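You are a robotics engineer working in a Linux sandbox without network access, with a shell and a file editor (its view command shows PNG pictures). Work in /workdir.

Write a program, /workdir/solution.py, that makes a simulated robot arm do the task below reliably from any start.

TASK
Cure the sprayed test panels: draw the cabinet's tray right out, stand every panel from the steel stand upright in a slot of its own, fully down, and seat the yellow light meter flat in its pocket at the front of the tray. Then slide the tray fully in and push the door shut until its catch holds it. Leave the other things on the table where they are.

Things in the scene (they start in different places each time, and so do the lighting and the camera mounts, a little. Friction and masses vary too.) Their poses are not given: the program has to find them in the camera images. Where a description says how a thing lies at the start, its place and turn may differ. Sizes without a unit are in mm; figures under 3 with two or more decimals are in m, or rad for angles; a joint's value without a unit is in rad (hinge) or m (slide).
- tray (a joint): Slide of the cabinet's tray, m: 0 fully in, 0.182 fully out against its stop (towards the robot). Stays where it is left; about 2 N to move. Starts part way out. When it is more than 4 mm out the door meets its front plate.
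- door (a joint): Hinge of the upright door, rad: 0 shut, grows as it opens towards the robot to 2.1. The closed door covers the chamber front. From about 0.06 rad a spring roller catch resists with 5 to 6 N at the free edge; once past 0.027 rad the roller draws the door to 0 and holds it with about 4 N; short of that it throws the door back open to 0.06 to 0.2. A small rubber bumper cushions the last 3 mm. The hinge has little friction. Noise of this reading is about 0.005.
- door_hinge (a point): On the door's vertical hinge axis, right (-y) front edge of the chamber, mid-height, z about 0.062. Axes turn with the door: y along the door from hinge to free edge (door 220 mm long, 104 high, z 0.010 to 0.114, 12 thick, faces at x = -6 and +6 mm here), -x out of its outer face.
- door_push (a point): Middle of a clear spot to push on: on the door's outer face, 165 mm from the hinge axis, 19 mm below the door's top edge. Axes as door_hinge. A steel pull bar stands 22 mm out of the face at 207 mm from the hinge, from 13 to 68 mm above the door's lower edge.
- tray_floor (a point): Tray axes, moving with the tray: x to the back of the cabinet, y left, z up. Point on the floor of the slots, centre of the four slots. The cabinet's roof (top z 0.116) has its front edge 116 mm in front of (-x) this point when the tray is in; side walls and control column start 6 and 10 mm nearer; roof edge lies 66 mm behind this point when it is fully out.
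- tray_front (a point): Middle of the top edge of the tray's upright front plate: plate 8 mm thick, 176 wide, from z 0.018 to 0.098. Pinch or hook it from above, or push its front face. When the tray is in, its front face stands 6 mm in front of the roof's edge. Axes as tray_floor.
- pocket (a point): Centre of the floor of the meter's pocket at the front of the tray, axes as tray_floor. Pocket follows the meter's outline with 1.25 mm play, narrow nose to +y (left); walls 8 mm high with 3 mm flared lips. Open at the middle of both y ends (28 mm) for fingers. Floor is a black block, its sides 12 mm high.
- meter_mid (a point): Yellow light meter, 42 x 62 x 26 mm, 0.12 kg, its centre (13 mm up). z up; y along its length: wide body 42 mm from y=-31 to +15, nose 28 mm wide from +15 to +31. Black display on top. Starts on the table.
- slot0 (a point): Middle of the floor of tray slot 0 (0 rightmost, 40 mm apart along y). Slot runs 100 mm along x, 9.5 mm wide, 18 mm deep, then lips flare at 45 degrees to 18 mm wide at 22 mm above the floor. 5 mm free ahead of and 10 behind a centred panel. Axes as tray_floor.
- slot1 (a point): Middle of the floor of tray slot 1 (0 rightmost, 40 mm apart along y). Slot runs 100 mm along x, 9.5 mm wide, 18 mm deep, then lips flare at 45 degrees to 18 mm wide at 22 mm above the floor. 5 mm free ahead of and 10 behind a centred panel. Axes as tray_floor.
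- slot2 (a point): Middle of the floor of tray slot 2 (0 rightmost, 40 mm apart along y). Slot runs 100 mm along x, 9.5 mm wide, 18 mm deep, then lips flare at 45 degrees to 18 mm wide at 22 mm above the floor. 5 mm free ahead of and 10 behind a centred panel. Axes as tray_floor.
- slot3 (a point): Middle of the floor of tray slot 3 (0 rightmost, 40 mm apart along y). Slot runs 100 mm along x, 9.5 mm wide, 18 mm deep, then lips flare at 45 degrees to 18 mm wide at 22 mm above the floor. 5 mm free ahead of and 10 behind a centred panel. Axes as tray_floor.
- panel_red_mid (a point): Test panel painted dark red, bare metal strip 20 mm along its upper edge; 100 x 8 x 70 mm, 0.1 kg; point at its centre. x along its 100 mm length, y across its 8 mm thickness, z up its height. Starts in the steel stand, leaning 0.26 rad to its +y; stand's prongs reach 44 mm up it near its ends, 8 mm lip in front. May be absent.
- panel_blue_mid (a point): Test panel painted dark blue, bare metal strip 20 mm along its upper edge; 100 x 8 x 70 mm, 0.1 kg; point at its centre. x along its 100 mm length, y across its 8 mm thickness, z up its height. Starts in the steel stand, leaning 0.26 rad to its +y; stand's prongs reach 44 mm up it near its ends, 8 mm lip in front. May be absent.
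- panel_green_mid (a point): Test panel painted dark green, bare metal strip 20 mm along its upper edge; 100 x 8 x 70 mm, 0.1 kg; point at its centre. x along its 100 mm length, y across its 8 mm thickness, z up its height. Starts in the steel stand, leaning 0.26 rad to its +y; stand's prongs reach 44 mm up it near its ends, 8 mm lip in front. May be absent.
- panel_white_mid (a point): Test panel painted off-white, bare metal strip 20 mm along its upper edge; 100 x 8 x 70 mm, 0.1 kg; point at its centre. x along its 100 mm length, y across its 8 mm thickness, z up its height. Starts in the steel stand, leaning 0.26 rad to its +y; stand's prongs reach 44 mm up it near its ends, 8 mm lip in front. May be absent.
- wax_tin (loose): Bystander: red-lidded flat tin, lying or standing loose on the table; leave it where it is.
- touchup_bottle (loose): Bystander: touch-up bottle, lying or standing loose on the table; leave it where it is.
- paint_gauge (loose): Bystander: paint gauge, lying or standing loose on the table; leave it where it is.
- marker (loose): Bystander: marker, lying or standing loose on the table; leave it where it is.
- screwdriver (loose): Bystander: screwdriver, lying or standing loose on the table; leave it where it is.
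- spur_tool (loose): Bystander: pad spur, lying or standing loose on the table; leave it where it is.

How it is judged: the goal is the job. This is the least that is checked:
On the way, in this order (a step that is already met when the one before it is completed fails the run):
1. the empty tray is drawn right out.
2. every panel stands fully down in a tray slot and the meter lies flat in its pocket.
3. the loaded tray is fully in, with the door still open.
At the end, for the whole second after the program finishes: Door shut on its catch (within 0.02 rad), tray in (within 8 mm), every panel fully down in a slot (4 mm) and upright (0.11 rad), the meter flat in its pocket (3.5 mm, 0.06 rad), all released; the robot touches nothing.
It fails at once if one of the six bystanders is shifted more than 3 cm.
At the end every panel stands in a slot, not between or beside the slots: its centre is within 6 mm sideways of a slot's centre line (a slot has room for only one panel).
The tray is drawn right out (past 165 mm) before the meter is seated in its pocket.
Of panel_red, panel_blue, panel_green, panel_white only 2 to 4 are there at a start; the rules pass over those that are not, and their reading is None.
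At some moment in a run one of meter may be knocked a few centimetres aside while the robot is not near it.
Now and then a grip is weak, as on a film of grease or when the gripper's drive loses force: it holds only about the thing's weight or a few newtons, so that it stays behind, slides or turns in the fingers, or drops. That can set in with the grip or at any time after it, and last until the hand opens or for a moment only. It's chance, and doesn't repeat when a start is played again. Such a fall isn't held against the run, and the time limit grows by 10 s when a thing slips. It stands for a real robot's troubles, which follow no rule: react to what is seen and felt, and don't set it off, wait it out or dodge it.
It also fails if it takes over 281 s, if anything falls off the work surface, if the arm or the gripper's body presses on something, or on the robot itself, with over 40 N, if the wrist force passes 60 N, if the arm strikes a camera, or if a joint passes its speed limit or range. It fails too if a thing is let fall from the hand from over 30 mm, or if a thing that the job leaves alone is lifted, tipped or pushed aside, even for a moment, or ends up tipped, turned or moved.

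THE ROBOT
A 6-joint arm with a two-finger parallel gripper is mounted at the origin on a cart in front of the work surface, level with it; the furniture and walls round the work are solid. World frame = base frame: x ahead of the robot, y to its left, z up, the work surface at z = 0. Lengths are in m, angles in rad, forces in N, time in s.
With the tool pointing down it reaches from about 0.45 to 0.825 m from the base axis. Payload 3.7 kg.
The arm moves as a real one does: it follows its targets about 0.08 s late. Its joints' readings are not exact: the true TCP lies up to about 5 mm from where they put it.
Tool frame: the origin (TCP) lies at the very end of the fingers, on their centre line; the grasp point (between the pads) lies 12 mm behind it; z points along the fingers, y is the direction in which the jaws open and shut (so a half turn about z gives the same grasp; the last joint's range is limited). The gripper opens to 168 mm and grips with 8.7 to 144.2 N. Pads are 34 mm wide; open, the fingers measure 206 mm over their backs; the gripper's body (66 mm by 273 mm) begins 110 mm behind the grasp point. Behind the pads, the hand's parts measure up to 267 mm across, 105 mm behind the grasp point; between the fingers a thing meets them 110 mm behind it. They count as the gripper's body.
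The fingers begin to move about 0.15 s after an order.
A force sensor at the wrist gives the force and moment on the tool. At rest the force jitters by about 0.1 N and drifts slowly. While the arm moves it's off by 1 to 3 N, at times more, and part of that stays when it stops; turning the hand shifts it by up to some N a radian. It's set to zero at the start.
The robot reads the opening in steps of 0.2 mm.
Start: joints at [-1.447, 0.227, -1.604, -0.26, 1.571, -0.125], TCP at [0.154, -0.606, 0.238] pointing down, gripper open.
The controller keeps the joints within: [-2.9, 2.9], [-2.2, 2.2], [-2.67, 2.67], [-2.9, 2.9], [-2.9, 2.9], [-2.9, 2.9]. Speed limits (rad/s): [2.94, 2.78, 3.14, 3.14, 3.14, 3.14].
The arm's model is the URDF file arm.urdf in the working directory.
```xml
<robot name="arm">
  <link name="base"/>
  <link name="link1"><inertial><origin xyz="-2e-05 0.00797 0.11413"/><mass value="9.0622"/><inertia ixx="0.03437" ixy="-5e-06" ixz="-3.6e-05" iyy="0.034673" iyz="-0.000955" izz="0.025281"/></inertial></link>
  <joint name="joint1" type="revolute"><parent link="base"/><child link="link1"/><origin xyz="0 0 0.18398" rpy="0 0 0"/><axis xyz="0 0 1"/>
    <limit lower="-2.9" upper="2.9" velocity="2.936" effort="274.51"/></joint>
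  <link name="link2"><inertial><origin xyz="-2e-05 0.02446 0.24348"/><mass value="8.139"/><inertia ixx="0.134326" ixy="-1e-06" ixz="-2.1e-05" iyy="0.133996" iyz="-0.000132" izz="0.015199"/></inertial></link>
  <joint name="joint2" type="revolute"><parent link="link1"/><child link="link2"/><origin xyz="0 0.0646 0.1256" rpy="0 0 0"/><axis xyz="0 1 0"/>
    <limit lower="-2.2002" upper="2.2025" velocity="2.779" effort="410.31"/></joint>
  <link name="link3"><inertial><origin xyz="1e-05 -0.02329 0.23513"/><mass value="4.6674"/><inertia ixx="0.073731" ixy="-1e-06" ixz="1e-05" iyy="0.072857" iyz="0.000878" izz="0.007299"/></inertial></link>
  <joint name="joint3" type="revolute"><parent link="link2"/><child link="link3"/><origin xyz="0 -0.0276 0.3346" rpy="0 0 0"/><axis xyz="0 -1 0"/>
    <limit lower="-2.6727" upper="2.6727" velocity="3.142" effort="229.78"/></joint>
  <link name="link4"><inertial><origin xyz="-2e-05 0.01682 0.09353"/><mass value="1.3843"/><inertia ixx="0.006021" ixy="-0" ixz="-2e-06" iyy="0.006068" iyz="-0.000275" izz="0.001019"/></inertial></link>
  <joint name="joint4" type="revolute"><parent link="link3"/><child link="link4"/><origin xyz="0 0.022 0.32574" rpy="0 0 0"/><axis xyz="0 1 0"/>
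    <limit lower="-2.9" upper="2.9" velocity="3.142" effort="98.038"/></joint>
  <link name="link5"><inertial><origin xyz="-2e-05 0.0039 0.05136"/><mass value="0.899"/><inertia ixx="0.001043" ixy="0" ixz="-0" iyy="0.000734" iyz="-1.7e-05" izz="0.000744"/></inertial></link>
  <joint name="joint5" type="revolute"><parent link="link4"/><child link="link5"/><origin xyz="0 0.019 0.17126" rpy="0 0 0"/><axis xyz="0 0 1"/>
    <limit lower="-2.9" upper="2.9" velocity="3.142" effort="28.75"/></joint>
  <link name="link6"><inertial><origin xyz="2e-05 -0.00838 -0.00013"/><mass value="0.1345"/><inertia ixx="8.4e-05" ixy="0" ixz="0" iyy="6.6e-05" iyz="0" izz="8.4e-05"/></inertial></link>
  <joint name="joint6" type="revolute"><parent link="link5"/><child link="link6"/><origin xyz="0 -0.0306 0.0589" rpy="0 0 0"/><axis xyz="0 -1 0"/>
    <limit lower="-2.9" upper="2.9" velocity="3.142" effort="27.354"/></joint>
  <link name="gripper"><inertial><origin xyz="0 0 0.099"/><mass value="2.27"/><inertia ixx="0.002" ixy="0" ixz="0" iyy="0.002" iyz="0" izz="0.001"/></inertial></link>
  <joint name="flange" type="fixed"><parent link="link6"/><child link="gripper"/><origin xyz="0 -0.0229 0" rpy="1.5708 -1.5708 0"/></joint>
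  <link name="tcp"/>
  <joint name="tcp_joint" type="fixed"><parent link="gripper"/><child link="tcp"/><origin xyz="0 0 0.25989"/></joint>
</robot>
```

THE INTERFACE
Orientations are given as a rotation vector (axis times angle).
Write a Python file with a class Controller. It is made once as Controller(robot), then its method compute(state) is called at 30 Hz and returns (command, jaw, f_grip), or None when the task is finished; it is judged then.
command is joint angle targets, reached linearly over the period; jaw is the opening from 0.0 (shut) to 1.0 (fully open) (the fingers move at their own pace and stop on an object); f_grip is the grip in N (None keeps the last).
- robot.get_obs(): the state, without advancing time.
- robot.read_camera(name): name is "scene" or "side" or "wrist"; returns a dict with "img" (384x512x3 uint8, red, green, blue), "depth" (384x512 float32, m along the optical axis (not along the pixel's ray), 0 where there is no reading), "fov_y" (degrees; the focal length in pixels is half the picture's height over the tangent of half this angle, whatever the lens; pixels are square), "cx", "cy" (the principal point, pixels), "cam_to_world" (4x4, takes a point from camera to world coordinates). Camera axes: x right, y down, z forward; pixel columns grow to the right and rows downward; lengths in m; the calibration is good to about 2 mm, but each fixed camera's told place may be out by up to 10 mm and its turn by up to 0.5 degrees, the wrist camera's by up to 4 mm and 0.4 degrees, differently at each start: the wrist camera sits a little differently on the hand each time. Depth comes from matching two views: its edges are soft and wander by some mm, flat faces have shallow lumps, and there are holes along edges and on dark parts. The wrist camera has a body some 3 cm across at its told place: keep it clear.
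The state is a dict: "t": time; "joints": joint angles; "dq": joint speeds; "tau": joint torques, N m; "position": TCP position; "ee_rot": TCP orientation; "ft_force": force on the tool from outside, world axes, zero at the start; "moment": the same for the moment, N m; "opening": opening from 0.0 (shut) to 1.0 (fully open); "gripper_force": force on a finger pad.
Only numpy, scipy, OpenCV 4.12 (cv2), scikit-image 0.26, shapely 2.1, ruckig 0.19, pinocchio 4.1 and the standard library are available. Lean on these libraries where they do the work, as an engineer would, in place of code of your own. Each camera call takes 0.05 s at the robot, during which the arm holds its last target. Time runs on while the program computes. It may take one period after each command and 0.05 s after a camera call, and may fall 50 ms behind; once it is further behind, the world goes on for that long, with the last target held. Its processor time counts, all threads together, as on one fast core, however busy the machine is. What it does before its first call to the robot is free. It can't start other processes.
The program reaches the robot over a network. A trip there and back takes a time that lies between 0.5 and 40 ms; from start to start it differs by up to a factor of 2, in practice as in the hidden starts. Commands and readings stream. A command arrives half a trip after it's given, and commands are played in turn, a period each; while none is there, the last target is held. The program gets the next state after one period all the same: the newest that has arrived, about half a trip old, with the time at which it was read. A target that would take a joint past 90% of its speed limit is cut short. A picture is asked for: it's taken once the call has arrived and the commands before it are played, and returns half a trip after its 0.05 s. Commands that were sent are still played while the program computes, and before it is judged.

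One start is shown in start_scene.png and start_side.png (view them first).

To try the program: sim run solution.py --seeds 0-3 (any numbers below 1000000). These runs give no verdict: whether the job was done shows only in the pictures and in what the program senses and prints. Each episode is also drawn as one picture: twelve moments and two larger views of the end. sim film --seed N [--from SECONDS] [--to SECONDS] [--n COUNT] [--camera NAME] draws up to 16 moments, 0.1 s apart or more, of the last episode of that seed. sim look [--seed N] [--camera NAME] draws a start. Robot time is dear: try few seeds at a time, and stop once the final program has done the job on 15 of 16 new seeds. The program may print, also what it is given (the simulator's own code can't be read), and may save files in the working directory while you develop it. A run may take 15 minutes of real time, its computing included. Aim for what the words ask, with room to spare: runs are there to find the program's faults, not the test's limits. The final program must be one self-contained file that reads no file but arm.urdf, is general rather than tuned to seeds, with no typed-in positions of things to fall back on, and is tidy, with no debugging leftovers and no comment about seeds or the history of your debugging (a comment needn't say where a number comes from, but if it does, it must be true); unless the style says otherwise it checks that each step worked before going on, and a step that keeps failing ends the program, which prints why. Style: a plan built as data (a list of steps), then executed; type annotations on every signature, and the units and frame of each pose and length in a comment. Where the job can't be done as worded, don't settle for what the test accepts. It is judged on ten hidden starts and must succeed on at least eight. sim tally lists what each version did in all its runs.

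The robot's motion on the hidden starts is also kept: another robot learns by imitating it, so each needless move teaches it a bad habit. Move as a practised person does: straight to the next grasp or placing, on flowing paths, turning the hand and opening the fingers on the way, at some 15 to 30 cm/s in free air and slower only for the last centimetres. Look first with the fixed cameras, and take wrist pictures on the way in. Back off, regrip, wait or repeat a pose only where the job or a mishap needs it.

View /workdir/start_scene.png

View /workdir/start_side.png

```bash
cd /workdir; ls -la; sim --help; sim run --help; sim look --help; sim film --help; nproc; python -V; python -c "import matplotlib"
```

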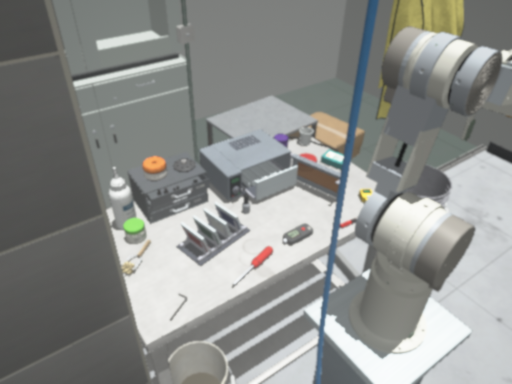

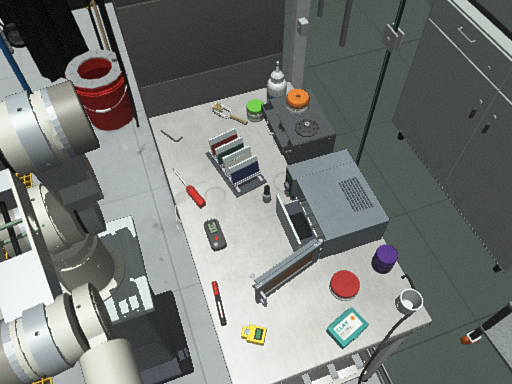

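```text
total 584
drwxr-xr-x  3 agent agent   4096 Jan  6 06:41 .
drwxr-xr-x 23 root  root    4096 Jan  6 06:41 ..
-rw-r--r--  1 agent agent   3055 Jan  1  1970 arm.urdf
drwxr-xr-x  2 agent agent   4096 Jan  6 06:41 pics
-rw-r--r--  1 agent agent 206280 Jan  1  1970 start_scene.png
-rw-r--r--  1 agent agent 370219 Jan  1  1970 start_side.png
usage: sim [-h] {run,look,film,tally} ...

positional arguments:
  {run,look,film,tally}

options:
  -h, --help            show this help message and exit
usage: sim run [-h] [--seeds SEEDS] [--film] program

positional arguments:
  program

options:
  -h, --help     show this help message and exit
  --seeds SEEDS
  --film
usage: sim look [-h] [--seed SEED] [--camera CAMERA]

options:
  -h, --help       show this help message and exit
  --seed SEED
  --camera CAMERA
usage: sim film [-h] [--seed SEED] [--from START] [--to STOP] [--n N]
                [--camera CAMERA]

options:
  -h, --help       show this help message and exit
  --seed SEED
  --from START
  --to STOP
  --n N
  --camera CAMERA
4
Python 3.13.15
Traceback (most recent call last):
  File "<string>", line 1, in <module>
    import matplotlib
ModuleNotFoundError: No module named 'matplotlib'
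```

```bash
cd /workdir; for s in 0 1 2 3 4 5; do sim look --seed $s --camera side; done; sim look --seed 1; sim look --seed 1 --camera wrist; ls pics; sim tally; cat arm.urdf | head -5; pip list 2>/dev/null
```

```text
picture: /workdir/pics/look_1.png
picture: /workdir/pics/look_2.png
picture: /workdir/pics/look_3.png
picture: /workdir/pics/look_4.png
picture: /workdir/pics/look_5.png
picture: /workdir/pics/look_6.png
picture: /workdir/pics/look_7.png
picture: /workdir/pics/look_8.png
look_1.png
look_2.png
look_3.png
look_4.png
look_5.png
look_6.png
look_7.png
look_8.png
no runs yet
<robot name="arm">
  <link name="base"/>
  <link name="link1"><inertial><origin xyz="-2e-05 0.00797 0.11413"/><mass value="9.0622"/><inertia ixx="0.03437" ixy="-5e-06" ixz="-3.6e-05" iyy="0.034673" iyz="-0.000955" izz="0.025281"/></inertial></link>
  <joint name="joint1" type="revolute"><parent link="base"/><child link="link1"/><origin xyz="0 0 0.18398" rpy="0 0 0"/><axis xyz="0 0 1"/>
    <limit lower="-2.9" upper="2.9" velocity="2.936" effort="274.51"/></joint>
```

```bash
cd /workdir; python -c "
import cv2,numpy as np
ims=[cv2.imread(f'pics/look_{i}.png') for i in range(1,9)]
print([i.shape for i in ims])
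ims=[cv2.resize(i,(640,480)) for i in ims]
ims.append(ims[0]*0)
cv2.imwrite('pics/m.png',np.vstack([np.hstack(ims[i:i+3]) for i in (0,3,6)]))"
```

View /workdir/pics/m.png

```text
[(384, 512, 3), (384, 512, 3), (384, 512, 3), (384, 512, 3), (384, 512, 3), (384, 512, 3), (384, 512, 3), (384, 512, 3)]
```

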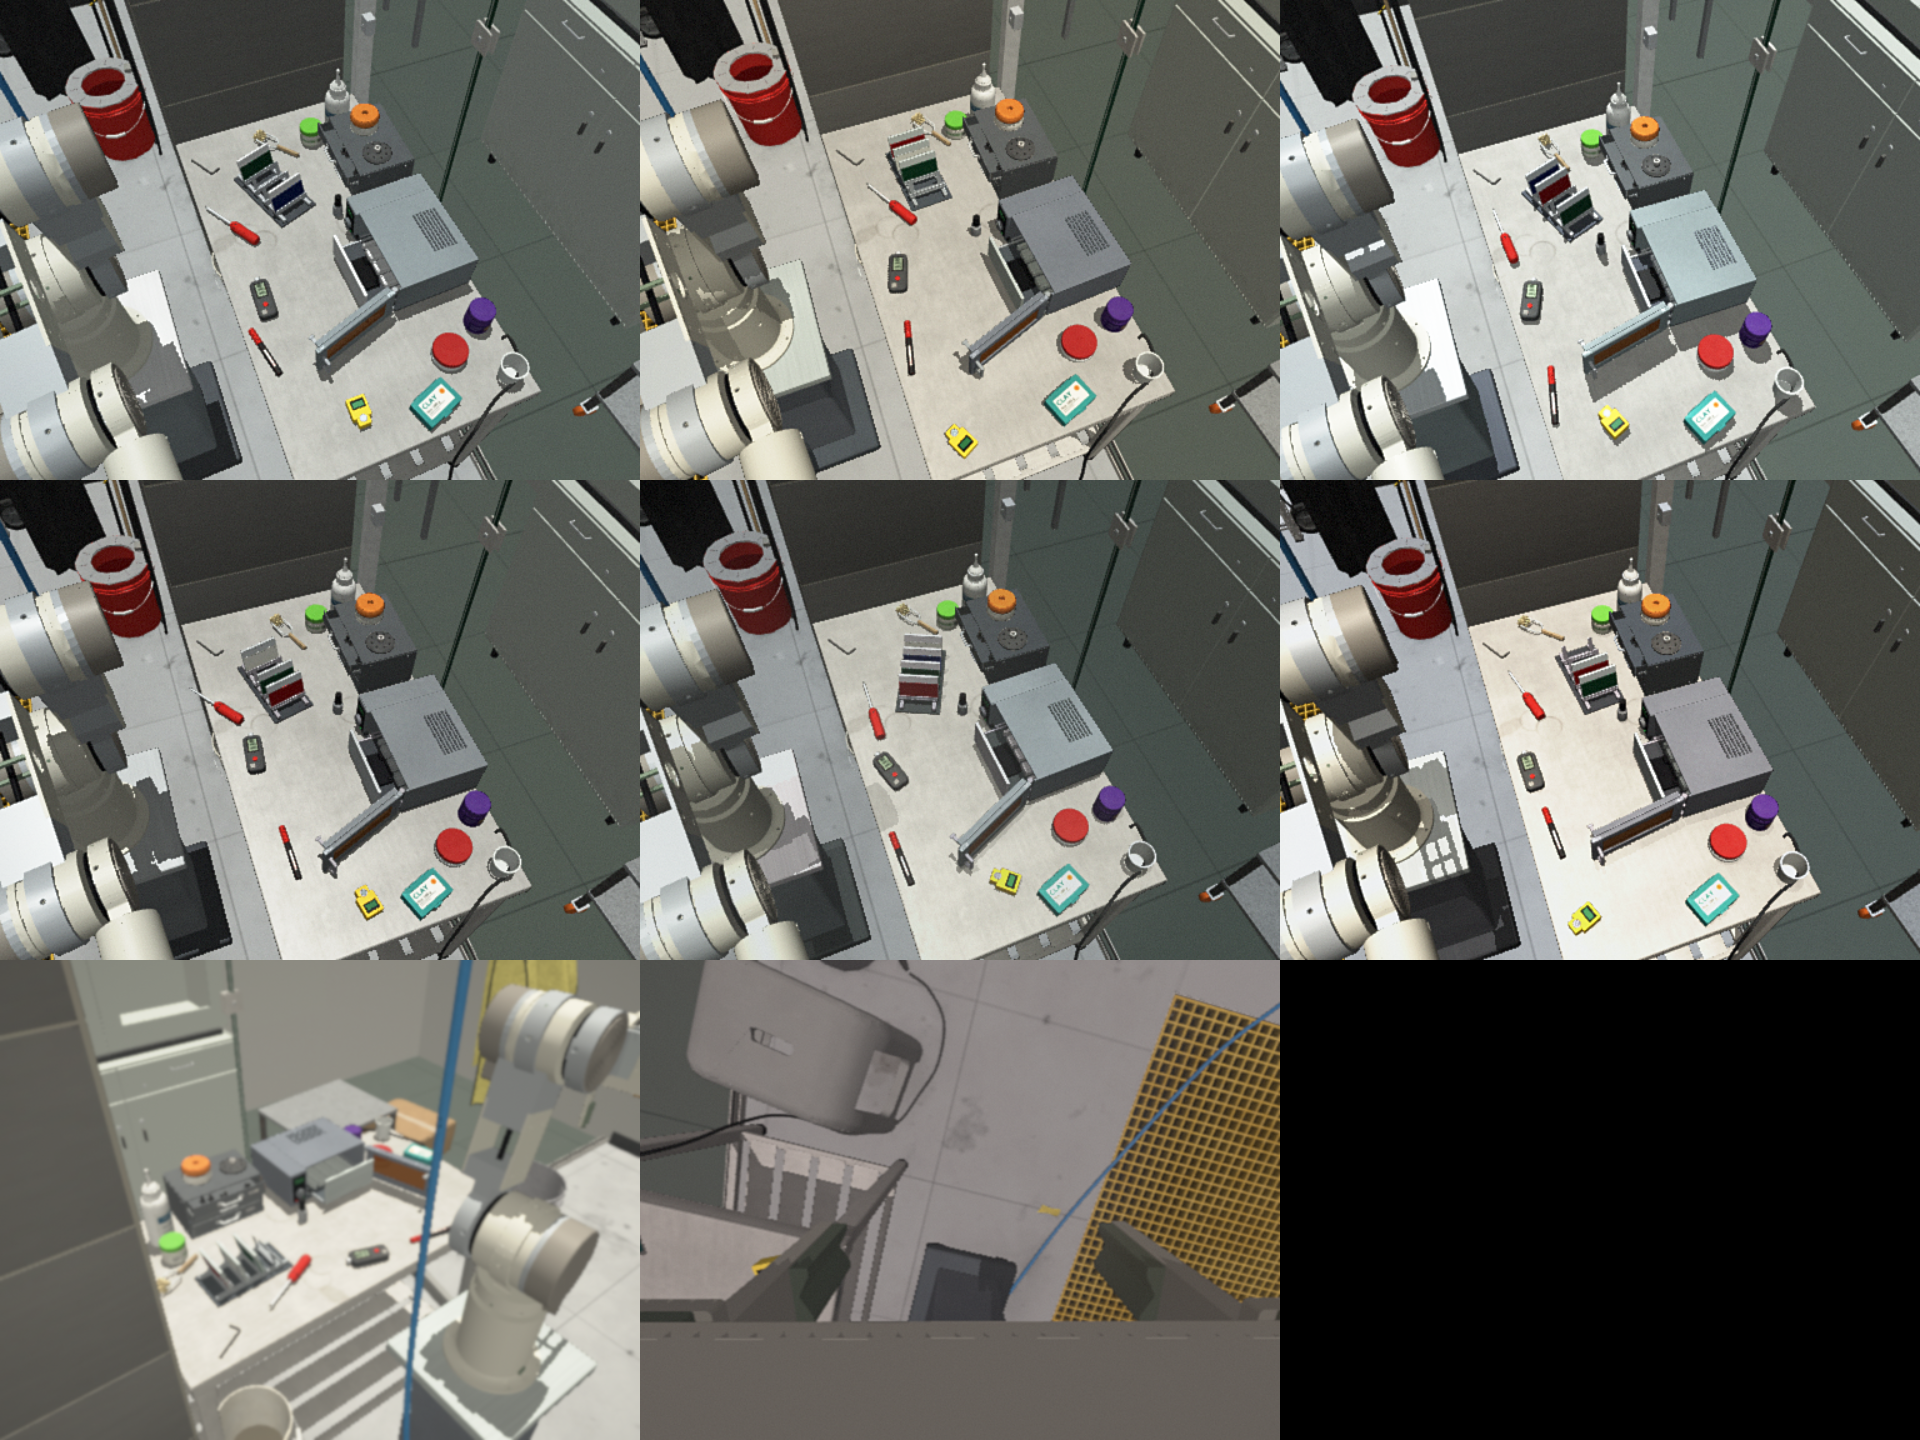

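```bash
cd /workdir; mkdir -p dev data; cat > dev/cap.py <<'E'
import pickle,time,numpy as np,os
class Controller:
    def __init__(s,robot): s.r=robot
    def compute(s,st):
        d={'st':st}
        for n in ('scene','side','wrist'): d[n]=s.r.read_camera(n)
        d['side2']=s.r.read_camera('side')
        k=len([f for f in os.listdir('/workdir/data') if f.startswith('cap')])
        pickle.dump(d,open(f'/workdir/data/cap{k}.pkl','wb'))
        print(k,st)
        for n in ('scene','side','wrist'): print(n,{a:b for a,b in d[n].items() if a not in('img','depth')})
        return None
E
sim run dev/cap.py --seeds 0-0; ls data
```

```text
seed 0: ran (1.52 s)
  peaks (forces smoothed over 0.04 s; joint_speed as a share of its limit): {'wrist_N': 0.04, 'joint_speed': 0.0}
  printed:
    0 {'t': 0.0, 'joints': array([-1.44710137,  0.22723211, -1.60423295, -0.2595281 ,  1.57080068,
           -0.12510293]), 'dq': array([ 1.00964267e-03, -4.62428554e-04, -1.66378683e-03, -2.77833831e-04,
           -1.39684800e-03,  3.05607408e-05]), 'tau': array([ 9.08123769e-03, -4.48917584e+01,  3.70300276e+01, -8.79300245e+00,
           -8.18428930e-03,  4.10532552e-03]), 'position': array([ 0.15389067, -0.60555718,  0.23797443]), 'ee_rot': array([-2.47926814e+00,  1.92814480e+00,  1.26086121e-03]), 'ft_force': array([0., 0., 0.]), 'moment': array([-5.08334476e-05, -7.15242848e-04,  4.32657837e-04]), 'gripper_force': 0.0, 'opening': 1.0003273419830971}
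    scene {'fov_y': 48.55833650179351, 'cx': 254.0363497289539, 'cy': 191.92830367603287, 'cam_to_world': array([[-0.6159548 , -0.47693245,  0.62700489, -0.36298093],
           [-0.78743606,  0.39631047, -0.4721043 ,  0.67436053],
           [-0.02332674, -0.78452116, -0.61966314,  0.93950151],
           [ 0.        ,  0.        ,  0.        ,  1.        ]])}
    side {'fov_y': 46.596810120175036, 'cx': 255.47769484215112, 'cy': 194.54708445073777, 'cam_to_world': array([[ 0.92755247, -0.32149823,  0.19048705,  0.27194202],
           [-0.37325813, -0.77248691,  0.5137532 , -0.64616598],
           [-0.01802199, -0.54763388, -0.83652396,  1.17820542],
           [ 0.        ,  0.        ,  0.        ,  1.        ]])}
    wrist {'fov_y': 69.1073593972212, 'cx': 255.1970191689263, 'cy': 189.46895185407394, 'cam_to_world': array([[-9.69372661e-01, -2.35842944e-01, -6.85182432e-02,
             1.88436129e-01],
           [-2.45594434e-01,  9.30730161e-01,  2.70970002e-01,
            -6.95464698e-01],
           [-1.34367367e-04,  2.79498611e-01, -9.60146087e-01,
             4.58231444e-01],
           [ 0.00000000e+00,  0.00000000e+00,  0.00000000e+00,
             1.00000000e+00]])}
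1 run
cap0.pkl
```

```bash
cd /workdir; sim run dev/cap.py --seeds 1-7 | grep -E "^seed|^    [0-9] "|cut -c1-60; cat > dev/u.py <<'E'
import pickle,numpy as np,cv2
def cloud(c):
    h,w=c['depth'].shape; f=h/2/np.tan(np.radians(c['fov_y'])/2)
    v,u=np.mgrid[:h,:w]; z=c['depth']
    P=np.stack([(u-c['cx'])/f*z,(v-c['cy'])/f*z,z],-1)
    T=c['cam_to_world']; return P@T[:3,:3].T+T[:3,3], z>0
def ortho(P,col,x0,x1,y0,y1,res,r=1):
    W=int((y1-y0)/res);H=int((x1-x0)/res)
    im=np.zeros((H,W,3),np.uint8)
    o=np.argsort(P[:,2]);P=P[o];col=col[o]
    i=((x1-P[:,0])/res).astype(int);j=((y1-P[:,1])/res).astype(int)
    m=(i>=r)&(i<H-r)&(j>=r)&(j<W-r);i=i[m];j=j[m];col=col[m]
    I=(i[:,None]+np.repeat(np.arange(-r,r+1),2*r+1)).ravel();J=(j[:,None]+np.tile(np.arange(-r,r+1),2*r+1)).ravel()
    im[I,J]=np.repeat(col,(2*r+1)**2,0)
    return im
def hcol(z,lo=-0.01,hi=0.14): return cv2.applyColorMap(np.clip((z-lo)/(hi-lo)*255,0,255).astype(np.uint8).reshape(-1,1),cv2.COLORMAP_TURBO).reshape(-1,3)
E
cat > dev/v1.py <<'E'
import sys;sys.path.insert(0,'dev')
from u import *
rows=[]
for k in (0,4):
  d=pickle.load(open(f'data/cap{k}.pkl','rb'));r=[]
  for n in ('side','scene'):
    P,m=cloud(d[n]);m&=P[...,2]<0.25
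    a=(0.3,1.0,-0.55,0.55,0.0012)
    if n=='side':r.append(ortho(P[m],d[n]['img'][m][:,::-1],*a))
    r.append(ortho(P[m],hcol(P[m][:,2]),*a))
  rows.append(np.vstack(r))
cv2.imwrite('pics/m.png',np.hstack(rows))
E
python dev/v1.py
```

View /workdir/pics/m.png

```text
seed 1: ran (1.52 s)
    4 {'t': 0.0, 'joints': array([-1.4471    ,  0.22723336, 
seed 2: ran (1.52 s)
    2 {'t': 0.0, 'joints': array([-1.44709815,  0.22723341, 
seed 3: ran (1.52 s)
    1 {'t': 0.0, 'joints': array([-1.44709948,  0.22723316, 
seed 4: ran (1.52 s)
    3 {'t': 0.0, 'joints': array([-1.44709967,  0.22723342, 
seed 5: ran (1.57 s, 0.05 s of it while the program computed
    5 {'t': 0.0, 'joints': array([-1.44709938,  0.22723197, 
seed 6: ran (1.52 s)
    6 {'t': 0.0, 'joints': array([-1.44710149,  0.22723174, 
seed 7: ran (1.51 s)
    7 {'t': 0.0, 'joints': array([-1.44710099,  0.22723347,
```

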